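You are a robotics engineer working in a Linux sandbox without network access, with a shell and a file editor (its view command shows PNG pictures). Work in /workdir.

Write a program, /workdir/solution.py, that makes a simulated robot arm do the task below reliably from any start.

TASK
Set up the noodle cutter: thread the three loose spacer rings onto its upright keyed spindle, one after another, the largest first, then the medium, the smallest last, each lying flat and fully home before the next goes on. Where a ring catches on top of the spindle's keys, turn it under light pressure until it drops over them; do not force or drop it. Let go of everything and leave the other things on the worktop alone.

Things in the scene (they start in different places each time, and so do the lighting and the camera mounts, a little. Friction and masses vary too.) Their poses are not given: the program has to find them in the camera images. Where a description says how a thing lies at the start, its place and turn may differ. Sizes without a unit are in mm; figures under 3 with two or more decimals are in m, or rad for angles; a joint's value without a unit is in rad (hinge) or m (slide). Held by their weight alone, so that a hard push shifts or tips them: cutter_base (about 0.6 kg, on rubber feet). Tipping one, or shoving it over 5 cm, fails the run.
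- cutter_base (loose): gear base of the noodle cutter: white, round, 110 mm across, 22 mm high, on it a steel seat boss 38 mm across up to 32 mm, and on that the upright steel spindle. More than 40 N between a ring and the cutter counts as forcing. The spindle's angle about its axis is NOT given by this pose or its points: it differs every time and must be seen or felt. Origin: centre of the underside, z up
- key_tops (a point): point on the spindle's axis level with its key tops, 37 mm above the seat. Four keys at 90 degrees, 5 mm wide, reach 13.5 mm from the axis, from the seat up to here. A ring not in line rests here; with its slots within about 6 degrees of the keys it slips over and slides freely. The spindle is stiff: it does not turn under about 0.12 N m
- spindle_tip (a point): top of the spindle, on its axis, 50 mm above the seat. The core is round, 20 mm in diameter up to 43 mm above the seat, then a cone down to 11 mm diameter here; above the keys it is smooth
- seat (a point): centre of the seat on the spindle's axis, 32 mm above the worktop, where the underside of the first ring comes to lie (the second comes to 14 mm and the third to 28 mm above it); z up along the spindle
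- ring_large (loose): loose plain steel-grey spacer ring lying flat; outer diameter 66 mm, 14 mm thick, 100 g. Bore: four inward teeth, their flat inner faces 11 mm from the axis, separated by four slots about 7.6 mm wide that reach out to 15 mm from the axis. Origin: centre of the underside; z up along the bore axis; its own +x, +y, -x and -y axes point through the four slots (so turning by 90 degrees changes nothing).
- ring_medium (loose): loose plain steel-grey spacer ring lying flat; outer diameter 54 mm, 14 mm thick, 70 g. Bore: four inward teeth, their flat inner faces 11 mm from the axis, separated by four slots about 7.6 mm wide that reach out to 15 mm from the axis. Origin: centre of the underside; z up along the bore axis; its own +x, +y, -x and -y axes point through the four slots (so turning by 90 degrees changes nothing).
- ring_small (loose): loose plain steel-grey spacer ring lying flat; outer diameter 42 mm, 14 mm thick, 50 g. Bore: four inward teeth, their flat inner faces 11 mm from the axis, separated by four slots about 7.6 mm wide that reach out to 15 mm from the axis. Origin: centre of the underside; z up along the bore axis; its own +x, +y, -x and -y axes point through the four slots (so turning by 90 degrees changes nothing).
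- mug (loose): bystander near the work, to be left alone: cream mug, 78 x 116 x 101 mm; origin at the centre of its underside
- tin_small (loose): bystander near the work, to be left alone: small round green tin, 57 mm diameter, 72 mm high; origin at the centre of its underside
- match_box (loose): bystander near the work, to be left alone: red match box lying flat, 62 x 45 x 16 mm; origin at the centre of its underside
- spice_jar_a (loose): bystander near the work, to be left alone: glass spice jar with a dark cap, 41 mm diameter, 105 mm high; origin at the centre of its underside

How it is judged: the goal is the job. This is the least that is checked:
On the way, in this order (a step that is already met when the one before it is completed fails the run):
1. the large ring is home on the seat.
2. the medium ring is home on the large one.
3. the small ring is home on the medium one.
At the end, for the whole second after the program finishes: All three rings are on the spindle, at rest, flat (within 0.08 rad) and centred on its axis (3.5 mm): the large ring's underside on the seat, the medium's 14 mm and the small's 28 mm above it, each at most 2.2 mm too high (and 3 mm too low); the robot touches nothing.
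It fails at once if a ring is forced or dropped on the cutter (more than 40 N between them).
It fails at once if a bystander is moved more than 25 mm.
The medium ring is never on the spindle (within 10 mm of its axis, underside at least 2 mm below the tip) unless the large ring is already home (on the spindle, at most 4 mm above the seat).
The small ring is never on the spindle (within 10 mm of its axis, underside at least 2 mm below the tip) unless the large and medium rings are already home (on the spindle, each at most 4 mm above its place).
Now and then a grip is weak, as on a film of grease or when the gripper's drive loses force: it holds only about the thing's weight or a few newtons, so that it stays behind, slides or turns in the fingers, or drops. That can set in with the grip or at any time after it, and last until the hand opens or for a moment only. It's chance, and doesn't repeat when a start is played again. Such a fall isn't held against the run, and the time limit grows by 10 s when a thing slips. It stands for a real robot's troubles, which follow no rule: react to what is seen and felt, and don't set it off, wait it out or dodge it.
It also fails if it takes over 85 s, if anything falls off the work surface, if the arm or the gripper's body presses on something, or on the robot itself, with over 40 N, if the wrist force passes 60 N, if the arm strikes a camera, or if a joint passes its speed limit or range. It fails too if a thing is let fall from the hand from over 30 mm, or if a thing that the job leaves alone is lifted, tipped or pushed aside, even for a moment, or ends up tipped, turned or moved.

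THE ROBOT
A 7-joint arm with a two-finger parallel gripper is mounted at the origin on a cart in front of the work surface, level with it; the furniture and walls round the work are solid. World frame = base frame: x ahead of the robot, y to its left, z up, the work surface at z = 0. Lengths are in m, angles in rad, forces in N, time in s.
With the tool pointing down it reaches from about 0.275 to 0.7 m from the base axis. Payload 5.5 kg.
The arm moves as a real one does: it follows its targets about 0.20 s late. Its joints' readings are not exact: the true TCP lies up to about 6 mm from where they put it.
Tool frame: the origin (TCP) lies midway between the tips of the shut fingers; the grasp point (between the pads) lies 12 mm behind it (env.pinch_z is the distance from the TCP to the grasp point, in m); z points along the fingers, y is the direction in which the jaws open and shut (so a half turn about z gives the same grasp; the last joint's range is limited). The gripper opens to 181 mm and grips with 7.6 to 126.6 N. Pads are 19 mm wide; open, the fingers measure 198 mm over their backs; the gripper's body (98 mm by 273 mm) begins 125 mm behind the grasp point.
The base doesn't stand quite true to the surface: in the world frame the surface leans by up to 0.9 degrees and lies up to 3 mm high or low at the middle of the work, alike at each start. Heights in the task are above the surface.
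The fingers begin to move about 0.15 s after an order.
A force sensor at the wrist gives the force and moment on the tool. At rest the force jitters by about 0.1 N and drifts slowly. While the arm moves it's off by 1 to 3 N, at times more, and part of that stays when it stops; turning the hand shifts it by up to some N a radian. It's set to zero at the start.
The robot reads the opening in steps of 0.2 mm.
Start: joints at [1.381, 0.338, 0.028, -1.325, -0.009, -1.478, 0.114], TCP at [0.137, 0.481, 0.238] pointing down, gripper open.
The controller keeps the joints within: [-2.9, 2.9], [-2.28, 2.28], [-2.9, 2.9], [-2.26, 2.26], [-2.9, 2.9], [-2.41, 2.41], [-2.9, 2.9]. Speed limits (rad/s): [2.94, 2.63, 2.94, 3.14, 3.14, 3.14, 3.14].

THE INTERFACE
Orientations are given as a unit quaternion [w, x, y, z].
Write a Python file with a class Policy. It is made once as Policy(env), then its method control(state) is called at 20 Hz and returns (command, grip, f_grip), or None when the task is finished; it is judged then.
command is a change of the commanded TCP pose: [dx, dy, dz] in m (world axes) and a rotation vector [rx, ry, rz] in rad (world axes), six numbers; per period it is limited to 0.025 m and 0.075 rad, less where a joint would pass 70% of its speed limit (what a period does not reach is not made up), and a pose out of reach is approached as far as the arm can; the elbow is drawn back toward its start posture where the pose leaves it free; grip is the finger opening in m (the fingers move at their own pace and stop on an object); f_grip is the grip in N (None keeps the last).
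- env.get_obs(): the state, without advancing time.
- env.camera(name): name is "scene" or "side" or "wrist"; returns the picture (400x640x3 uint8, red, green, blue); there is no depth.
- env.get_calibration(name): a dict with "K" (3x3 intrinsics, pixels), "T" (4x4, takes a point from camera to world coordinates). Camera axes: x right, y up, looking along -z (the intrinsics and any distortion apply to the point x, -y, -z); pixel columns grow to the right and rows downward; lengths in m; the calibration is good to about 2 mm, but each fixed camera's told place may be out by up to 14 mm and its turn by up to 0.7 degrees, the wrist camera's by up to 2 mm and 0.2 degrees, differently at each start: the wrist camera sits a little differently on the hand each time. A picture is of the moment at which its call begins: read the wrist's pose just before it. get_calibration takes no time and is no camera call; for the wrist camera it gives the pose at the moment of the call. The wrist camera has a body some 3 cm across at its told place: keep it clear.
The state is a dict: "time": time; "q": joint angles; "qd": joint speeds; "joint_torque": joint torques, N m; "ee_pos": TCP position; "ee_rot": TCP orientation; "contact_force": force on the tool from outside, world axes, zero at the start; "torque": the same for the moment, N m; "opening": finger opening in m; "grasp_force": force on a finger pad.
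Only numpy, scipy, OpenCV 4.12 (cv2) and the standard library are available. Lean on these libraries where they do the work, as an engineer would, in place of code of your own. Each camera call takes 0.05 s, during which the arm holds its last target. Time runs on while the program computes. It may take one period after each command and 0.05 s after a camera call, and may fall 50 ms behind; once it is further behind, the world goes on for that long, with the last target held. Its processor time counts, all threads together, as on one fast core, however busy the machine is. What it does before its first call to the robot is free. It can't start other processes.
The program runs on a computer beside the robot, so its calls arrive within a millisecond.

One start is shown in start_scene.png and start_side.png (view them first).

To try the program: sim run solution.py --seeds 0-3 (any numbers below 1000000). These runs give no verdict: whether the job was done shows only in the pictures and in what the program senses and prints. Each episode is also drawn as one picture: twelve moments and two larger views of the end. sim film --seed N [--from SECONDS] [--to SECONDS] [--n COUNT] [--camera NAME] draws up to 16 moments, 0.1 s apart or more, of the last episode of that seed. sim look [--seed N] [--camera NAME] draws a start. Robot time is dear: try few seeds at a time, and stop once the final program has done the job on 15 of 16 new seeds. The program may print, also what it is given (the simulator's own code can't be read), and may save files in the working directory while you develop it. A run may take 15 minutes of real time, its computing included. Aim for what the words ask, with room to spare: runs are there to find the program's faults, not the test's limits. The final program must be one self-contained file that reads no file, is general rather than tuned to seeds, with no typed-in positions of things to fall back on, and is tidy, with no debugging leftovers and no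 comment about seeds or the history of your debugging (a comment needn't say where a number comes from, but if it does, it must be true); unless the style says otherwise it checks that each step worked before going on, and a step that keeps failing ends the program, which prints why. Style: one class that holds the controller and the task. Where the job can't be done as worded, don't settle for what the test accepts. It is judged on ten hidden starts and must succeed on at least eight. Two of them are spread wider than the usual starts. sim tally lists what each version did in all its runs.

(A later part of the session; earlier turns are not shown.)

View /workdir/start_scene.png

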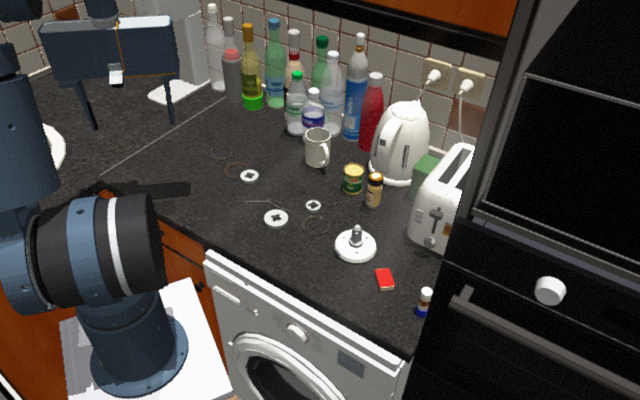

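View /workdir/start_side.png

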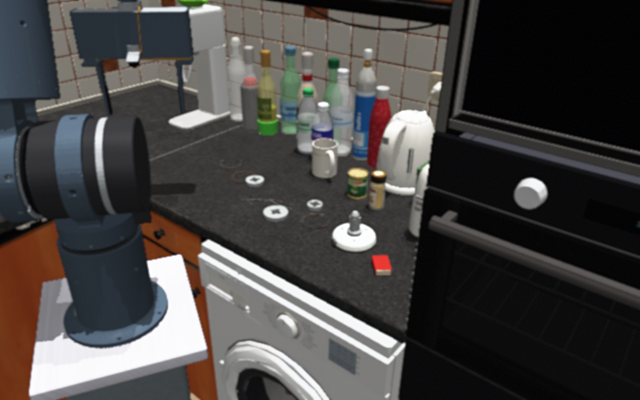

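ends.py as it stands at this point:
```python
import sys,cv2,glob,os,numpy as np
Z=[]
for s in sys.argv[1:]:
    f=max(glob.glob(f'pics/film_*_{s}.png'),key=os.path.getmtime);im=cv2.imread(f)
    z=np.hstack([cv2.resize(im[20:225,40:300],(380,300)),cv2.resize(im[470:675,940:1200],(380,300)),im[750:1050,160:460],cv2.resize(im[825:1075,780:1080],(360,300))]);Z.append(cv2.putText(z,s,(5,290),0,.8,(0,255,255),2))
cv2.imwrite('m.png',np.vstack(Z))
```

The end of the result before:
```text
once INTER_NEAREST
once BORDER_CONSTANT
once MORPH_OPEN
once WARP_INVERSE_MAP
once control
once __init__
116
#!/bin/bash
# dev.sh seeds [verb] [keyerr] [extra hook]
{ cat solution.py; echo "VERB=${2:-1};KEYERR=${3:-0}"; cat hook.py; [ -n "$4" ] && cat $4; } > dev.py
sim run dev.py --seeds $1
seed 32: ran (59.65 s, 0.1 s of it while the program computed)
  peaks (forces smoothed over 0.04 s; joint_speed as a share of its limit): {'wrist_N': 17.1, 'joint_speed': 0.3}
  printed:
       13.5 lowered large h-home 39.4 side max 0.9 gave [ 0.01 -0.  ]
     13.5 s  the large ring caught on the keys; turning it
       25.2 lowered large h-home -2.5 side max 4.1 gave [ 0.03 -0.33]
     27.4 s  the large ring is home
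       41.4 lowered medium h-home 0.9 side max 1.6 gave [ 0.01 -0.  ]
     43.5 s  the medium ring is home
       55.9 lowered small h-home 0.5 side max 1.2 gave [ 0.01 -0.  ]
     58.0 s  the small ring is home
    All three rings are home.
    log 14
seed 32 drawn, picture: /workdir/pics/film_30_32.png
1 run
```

```bash
cd /workdir && md5sum solution.py && sim run solution.py --seeds 300-303 2>&1 && python3 ends.py 300 301 302 303
```

View /workdir/m.png

```text
8c87a170df738ba5394a4fe988b37c83  solution.py
seed 300: ran (53.61 s, 0.16 s of it while the program computed)
  peaks (forces smoothed over 0.04 s; joint_speed as a share of its limit): {'wrist_N': 16.26, 'joint_speed': 0.33}
  printed:
     20.7 s  the large ring is home
     24.8 s  the grip on the medium ring is weak; gripping again
     38.2 s  the medium ring is home
     52.0 s  the small ring is home
    All three rings are home.
seed 301: ran (51.28 s, 0.07 s of it while the program computed)
  peaks (forces smoothed over 0.04 s; joint_speed as a share of its limit): {'wrist_N': 10.47, 'joint_speed': 0.33}
  printed:
     19.5 s  the large ring is home
     34.0 s  the medium ring is home
     49.7 s  the small ring is home
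    All three rings are home.
seed 302: ran (58.12 s, 0.07 s of it while the program computed)
  peaks (forces smoothed over 0.04 s; joint_speed as a share of its limit): {'wrist_N': 15.29, 'joint_speed': 0.42}
  printed:
     20.7 s  the large ring is home
     25.2 s  the medium ring slipped out of the fingers
     42.6 s  the medium ring is home
     56.5 s  the small ring is home
    All three rings are home.
seed 303: ran (50.63 s, 0.12 s of it while the program computed)
  peaks (forces smoothed over 0.04 s; joint_speed as a share of its limit): {'wrist_N': 15.06, 'joint_speed': 0.44}
  printed:
     18.9 s  the large ring is home
     34.3 s  the medium ring is home
     49.0 s  the small ring is home
    All three rings are home.
seed 300 drawn, picture: /workdir/pics/film_34_300.png
seed 301 drawn, picture: /workdir/pics/film_34_301.png
seed 302 drawn, picture: /workdir/pics/film_34_302.png
seed 303 drawn, picture: /workdir/pics/film_34_303.png
4 run
```

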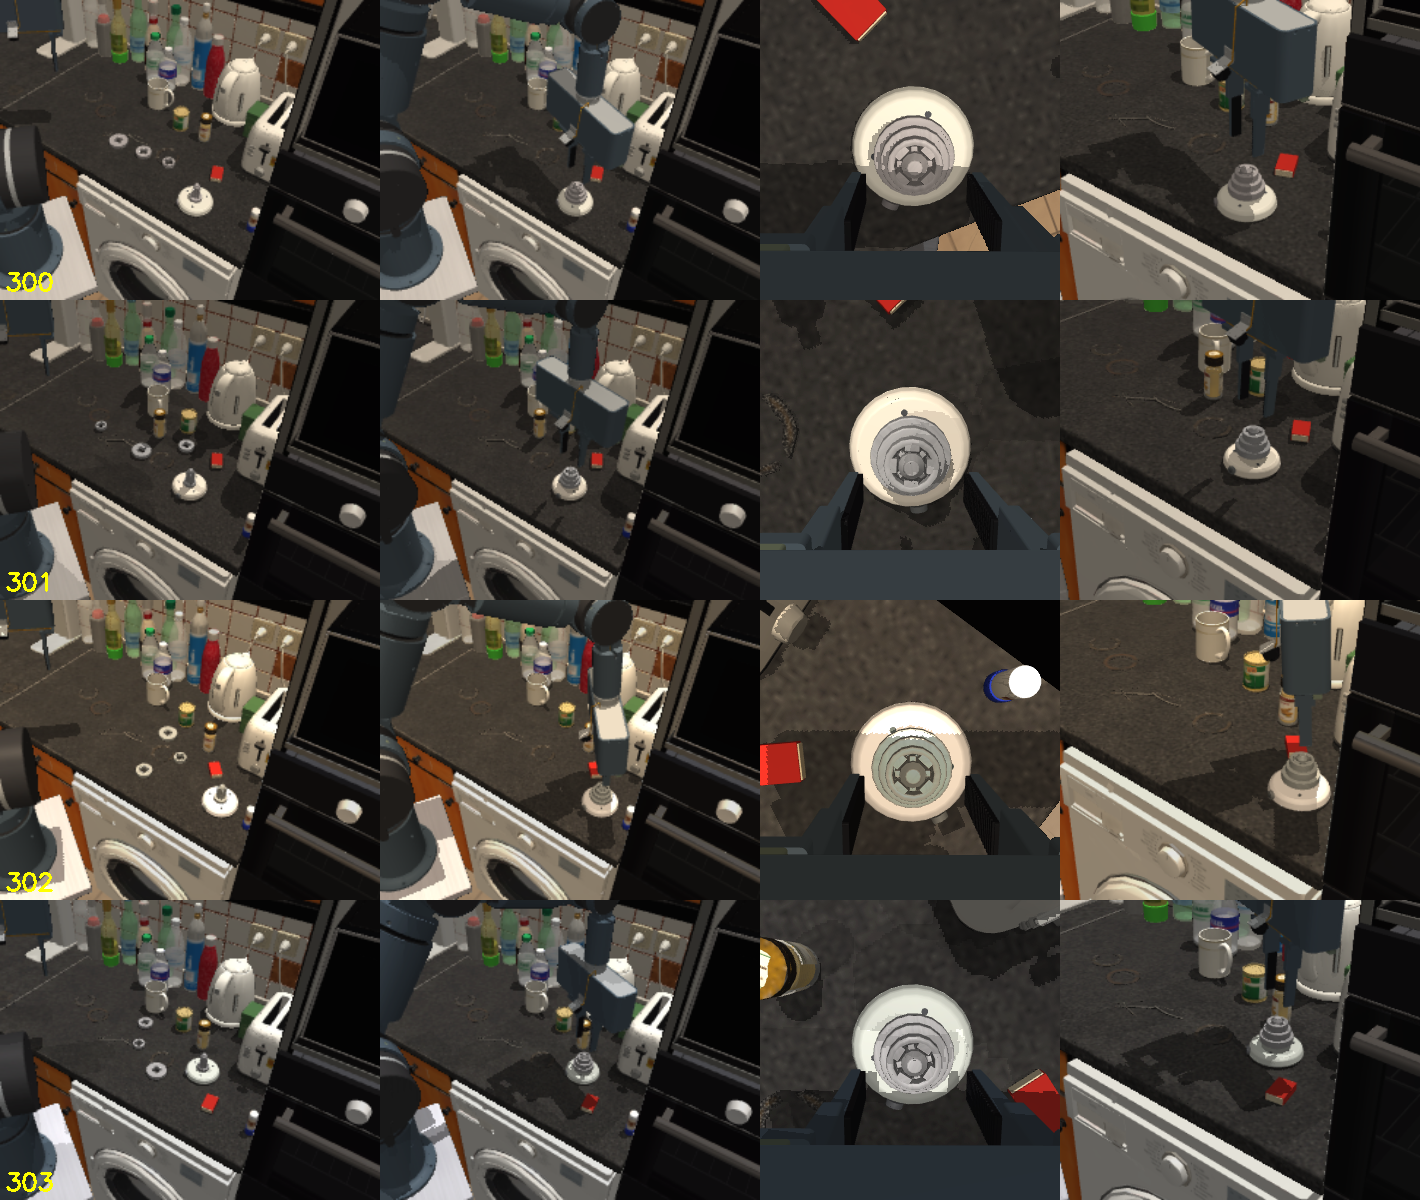

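```bash
cd /workdir && sim run solution.py --seeds 304-307 2>&1 && python3 ends.py 304 305 306 307
```

View /workdir/m.png

```text
seed 304: ran (53.97 s, 0.12 s of it while the program computed)
  peaks (forces smoothed over 0.04 s; joint_speed as a share of its limit): {'wrist_N': 14.54, 'joint_speed': 0.4}
  printed:
     19.7 s  the large ring is home
     35.9 s  the medium ring is home
     52.4 s  the small ring is home
    All three rings are home.
seed 305: ran (53.76 s, 0.06 s of it while the program computed)
  peaks (forces smoothed over 0.04 s; joint_speed as a share of its limit): {'wrist_N': 14.52, 'joint_speed': 0.3}
  printed:
     21.5 s  the large ring is home
     37.3 s  the medium ring is home
     52.2 s  the small ring is home
    All three rings are home.
seed 306: ran (52.01 s, 0.26 s of it while the program computed)
  peaks (forces smoothed over 0.04 s; joint_speed as a share of its limit): {'wrist_N': 14.04, 'joint_speed': 0.33}
  printed:
     19.9 s  the large ring is home
     36.2 s  the medium ring is home
     50.4 s  the small ring is home
    All three rings are home.
seed 307: ran (53.08 s, 0.23 s of it while the program computed)
  peaks (forces smoothed over 0.04 s; joint_speed as a share of its limit): {'wrist_N': 16.0, 'joint_speed': 0.3}
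  printed:
     22.1 s  the large ring is home
     37.4 s  the medium ring is home
     51.5 s  the small ring is home
    All three rings are home.
seed 304 drawn, picture: /workdir/pics/film_38_304.png
seed 305 drawn, picture: /workdir/pics/film_38_305.png
seed 306 drawn, picture: /workdir/pics/film_38_306.png
seed 307 drawn, picture: /workdir/pics/film_38_307.png
4 run
```

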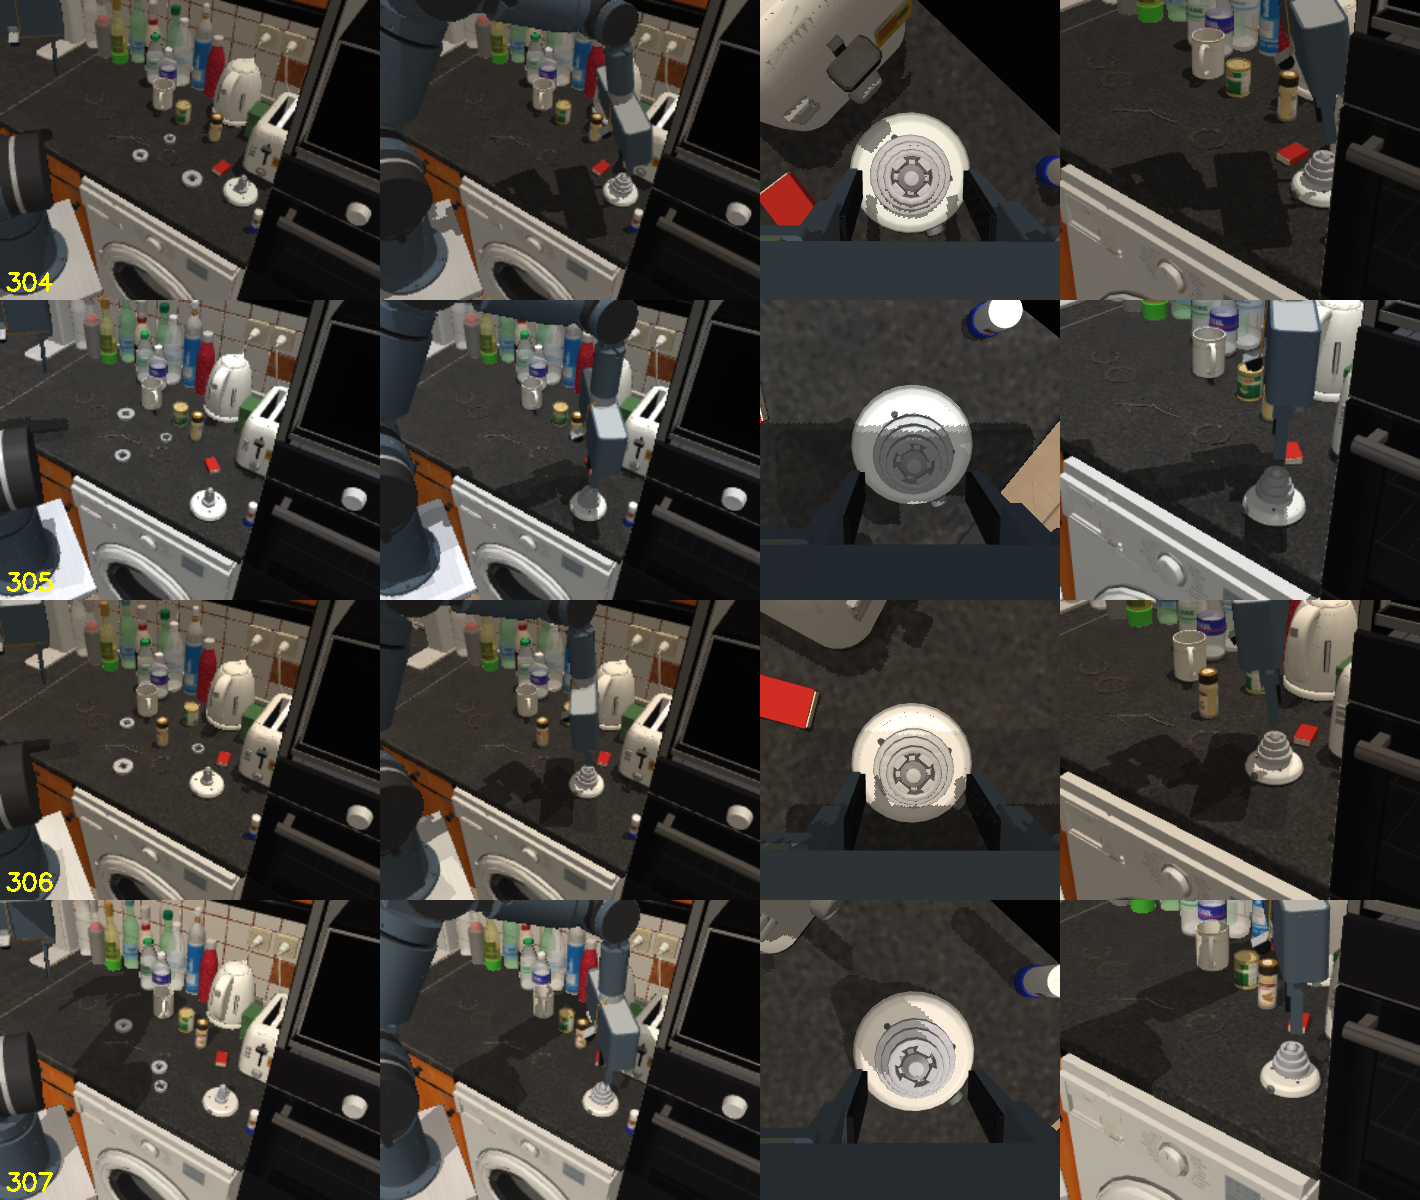

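```bash
cd /workdir && sim run solution.py --seeds 308-311 2>&1 && python3 ends.py 308 309 310 311
```

View /workdir/m.png

```text
seed 308: ran (50.48 s, 0.08 s of it while the program computed)
  peaks (forces smoothed over 0.04 s; joint_speed as a share of its limit): {'wrist_N': 19.6, 'joint_speed': 0.46}
  printed:
     19.4 s  the large ring is home
     35.3 s  the medium ring is home
     48.8 s  the small ring is home
    All three rings are home.
seed 309: ran (58.04 s, 0.09 s of it while the program computed)
  peaks (forces smoothed over 0.04 s; joint_speed as a share of its limit): {'wrist_N': 14.46, 'joint_speed': 0.32}
  printed:
     20.2 s  the large ring is home
     25.5 s  the medium ring slipped out of the fingers
     42.4 s  the medium ring is home
     56.4 s  the small ring is home
    All three rings are home.
seed 310: ran (50.4 s)
  peaks (forces smoothed over 0.04 s; joint_speed as a share of its limit): {'wrist_N': 17.97, 'joint_speed': 0.46}
  printed:
     19.2 s  the large ring is home
     34.2 s  the medium ring is home
     48.8 s  the small ring is home
    All three rings are home.
seed 311: ran (50.41 s, 0.06 s of it while the program computed)
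  peaks (forces smoothed over 0.04 s; joint_speed as a share of its limit): {'wrist_N': 19.87, 'joint_speed': 0.41}
  printed:
     20.2 s  the large ring is home
     34.5 s  the medium ring is home
     48.8 s  the small ring is home
    All three rings are home.
seed 308 drawn, picture: /workdir/pics/film_42_308.png
seed 309 drawn, picture: /workdir/pics/film_42_309.png
seed 310 drawn, picture: /workdir/pics/film_42_310.png
seed 311 drawn, picture: /workdir/pics/film_42_311.png
4 run
```

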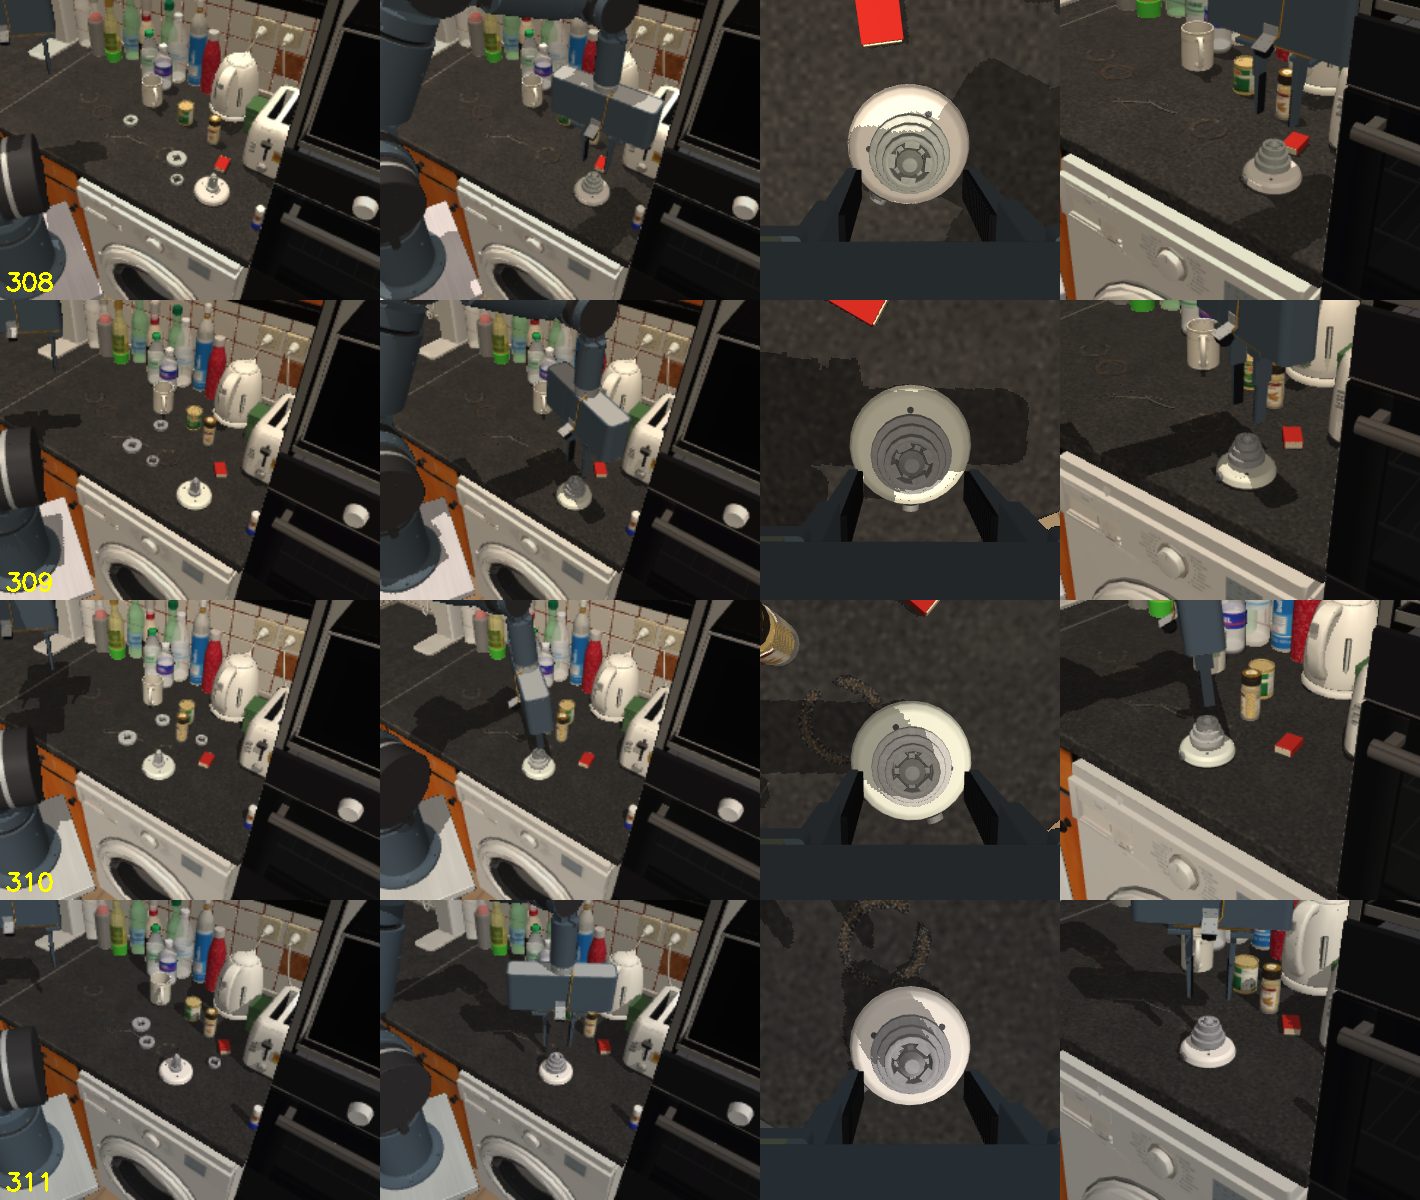

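```bash
cd /workdir && sim run solution.py --seeds 312-315 2>&1 && python3 ends.py 312 313 314 315; md5sum solution.py; sim tally
```

View /workdir/m.png

```text
seed 312: ran (52.72 s, 0.17 s of it while the program computed)
  peaks (forces smoothed over 0.04 s; joint_speed as a share of its limit): {'wrist_N': 13.32, 'joint_speed': 0.33}
  printed:
     20.1 s  the large ring is home
     35.7 s  the medium ring is home
     51.1 s  the small ring is home
    All three rings are home.
seed 313: ran (54.84 s, 0.19 s of it while the program computed)
  peaks (forces smoothed over 0.04 s; joint_speed as a share of its limit): {'wrist_N': 17.37, 'joint_speed': 0.68}
  printed:
     21.8 s  the large ring is home
     38.3 s  the medium ring is home
     53.2 s  the small ring is home
    All three rings are home.
seed 314: ran (54.42 s, 0.17 s of it while the program computed)
  peaks (forces smoothed over 0.04 s; joint_speed as a share of its limit): {'wrist_N': 19.36, 'joint_speed': 0.3}
  printed:
      8.2 s  the grip on the large ring is weak; gripping again
     21.9 s  the large ring is home
     36.7 s  the medium ring is home
     52.8 s  the small ring is home
    All three rings are home.
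seed 315: ran (52.08 s, 0.17 s of it while the program computed)
  peaks (forces smoothed over 0.04 s; joint_speed as a share of its limit): {'wrist_N': 18.08, 'joint_speed': 0.52}
  printed:
     19.0 s  the large ring is home
     33.3 s  the medium ring is home
     38.2 s  the grip on the small ring is weak; gripping again
     50.5 s  the small ring is home
    All three rings are home.
seed 312 drawn, picture: /workdir/pics/film_46_312.png
seed 313 drawn, picture: /workdir/pics/film_46_313.png
seed 314 drawn, picture: /workdir/pics/film_46_314.png
seed 315 drawn, picture: /workdir/pics/film_46_315.png
4 run
8c87a170df738ba5394a4fe988b37c83  solution.py
versions 1-10: 11 runs
version 11, dev.py: 1 runs, on seeds 13; peak wrist force 11 N, highest fall 2 mm, largest shift of a thing to be left alone 0 mm
version 12, pc.py: 1 runs, on seeds 4; peak wrist force 2 N, highest fall 0 mm, largest shift of a thing to be left alone 0 mm
version 13, dev.py: 1 runs, on seeds 13; peak wrist force 18 N, highest fall 2 mm, largest shift of a thing to be left alone 0 mm
version 14, dev.py: 1 runs, on seeds 13; peak wrist force 18 N, highest fall 4 mm, largest shift of a thing to be left alone 0 mm
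version 15, dev.py: 1 runs, on seeds 6; peak wrist force 19 N, highest fall 86 mm, largest shift of a thing to be left alone 0 mm
version 16, dev.py: 3 runs, on seeds 20,23,28; peak wrist force 18 N, highest fall 2 mm, largest shift of a thing to be left alone 0 mm
version 17, dev.py: 1 runs, on seeds 9; peak wrist force 17 N, highest fall 8 mm, largest shift of a thing to be left alone 0 mm
version 18, solution.py: 4 runs, on seeds 100-103; peak wrist force 16 N, highest fall 0 mm, largest shift of a thing to be left alone 0 mm
version 19, dev.py: 1 runs, on seeds 32; peak wrist force 17 N, highest fall 0 mm, largest shift of a thing to be left alone 0 mm
version 20, solution.py: 4 runs, on seeds 200-203; peak wrist force 18 N, highest fall 0 mm, largest shift of a thing to be left alone 0 mm
version 21, dev.py: 1 runs, on seeds 32; peak wrist force 17 N, highest fall 0 mm, largest shift of a thing to be left alone 0 mm
version 22, solution.py as it stands: 16 runs, on seeds 300-315; peak wrist force 20 N, highest fall 69 mm, largest shift of a thing to be left alone 0 mm
```

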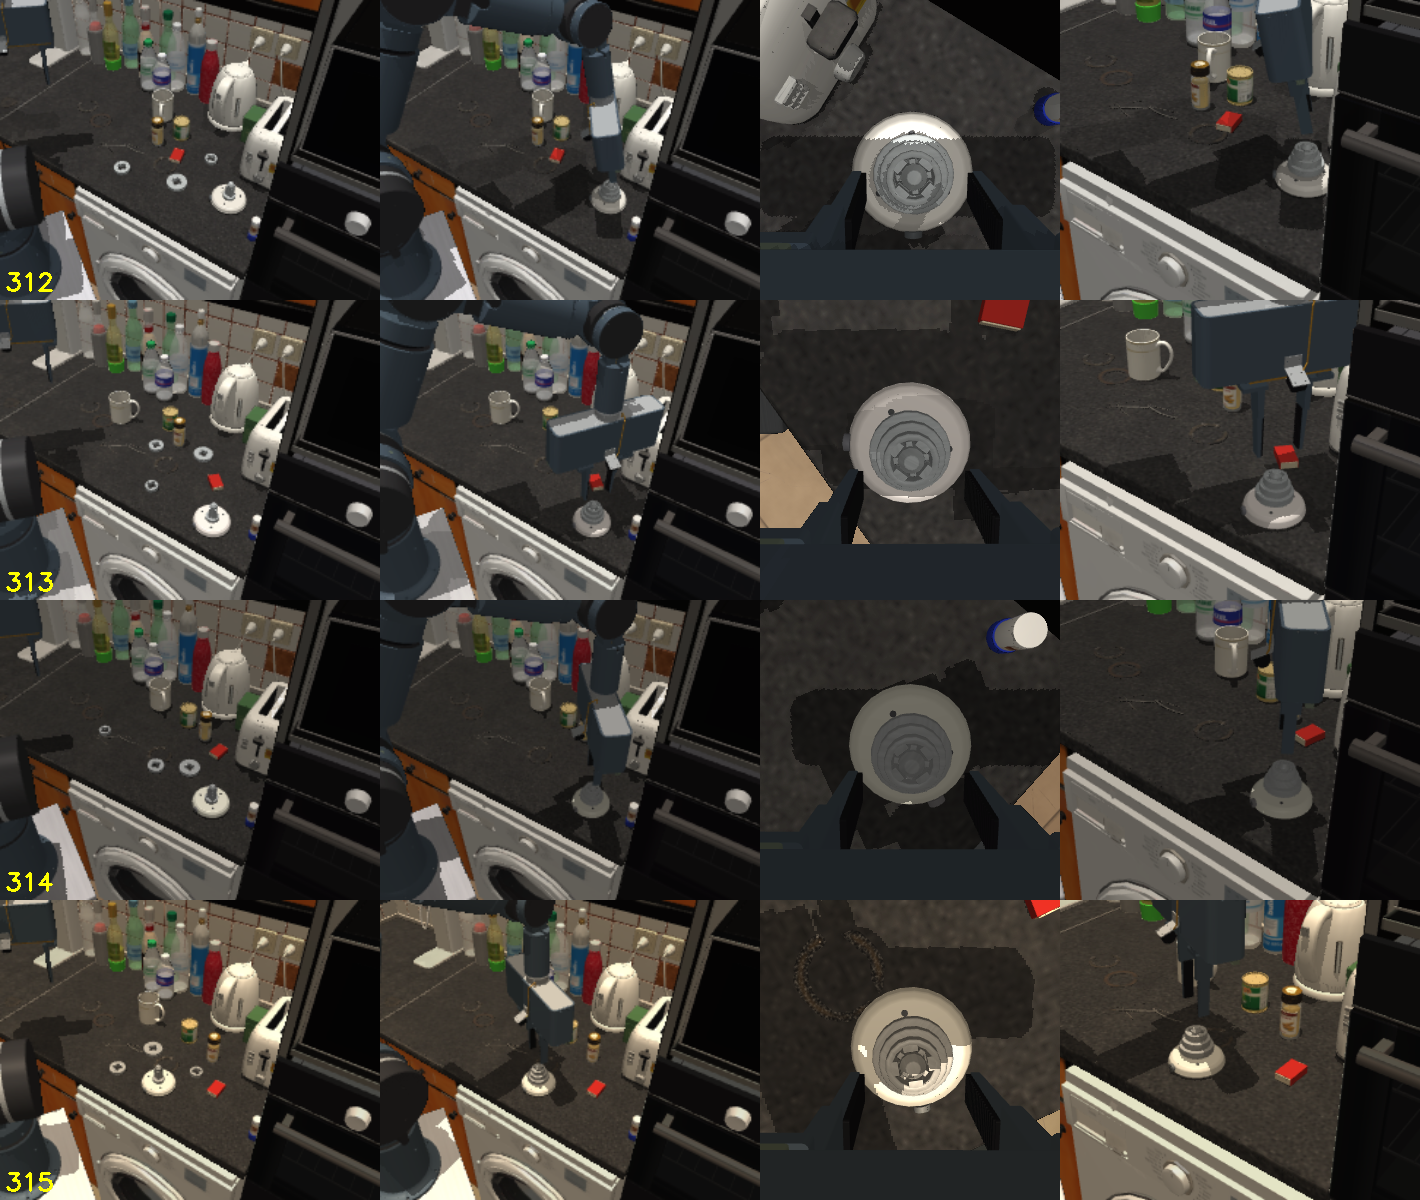

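```bash
cd /workdir && sim film --seed 309 --from 24.2 --to 25.7 --n 16 --camera wrist; sim film --seed 302 --from 23.9 --to 25.4 --n 16 --camera wrist
```

```text
picture: /workdir/pics/part_2_309.png
picture: /workdir/pics/part_3_302.png
```

View /workdir/pics/part_2_309.png

View /workdir/pics/part_3_302.png

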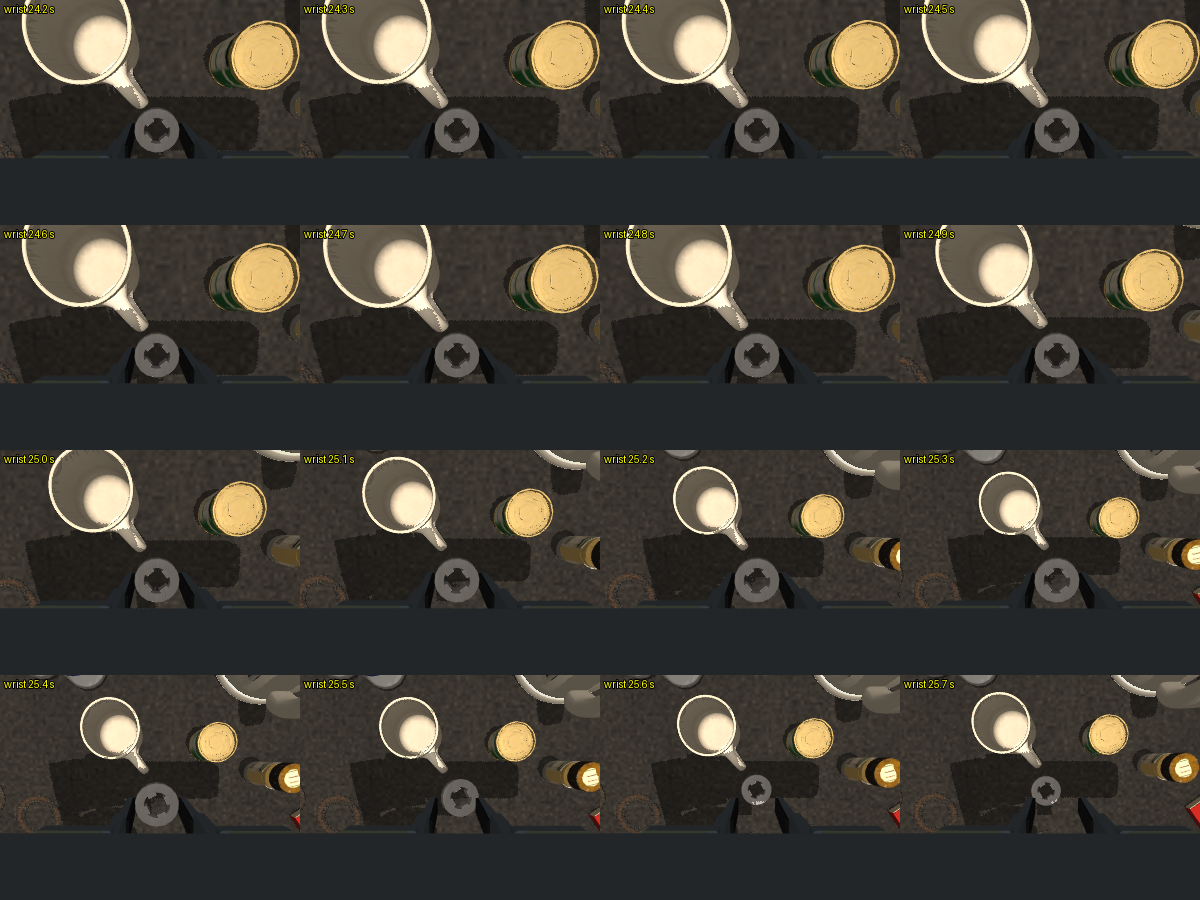

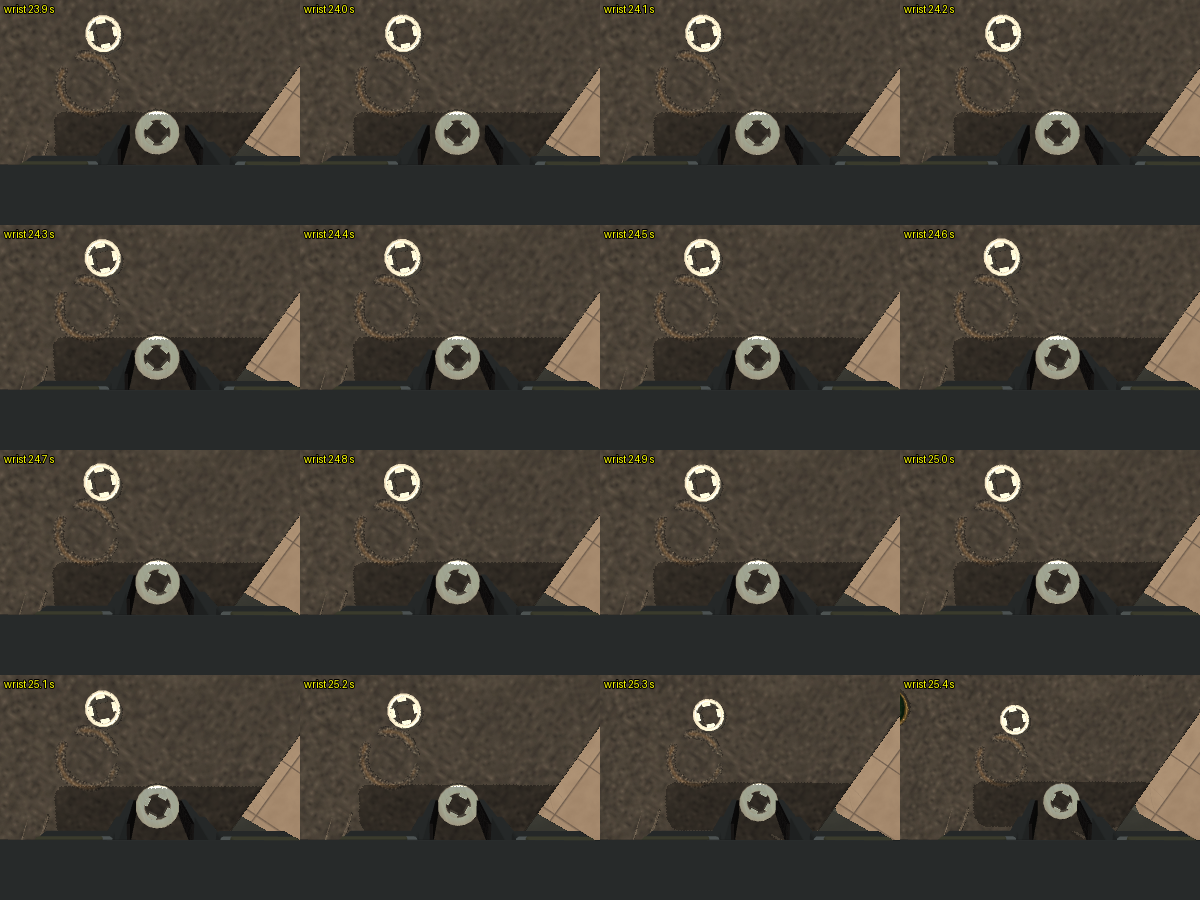

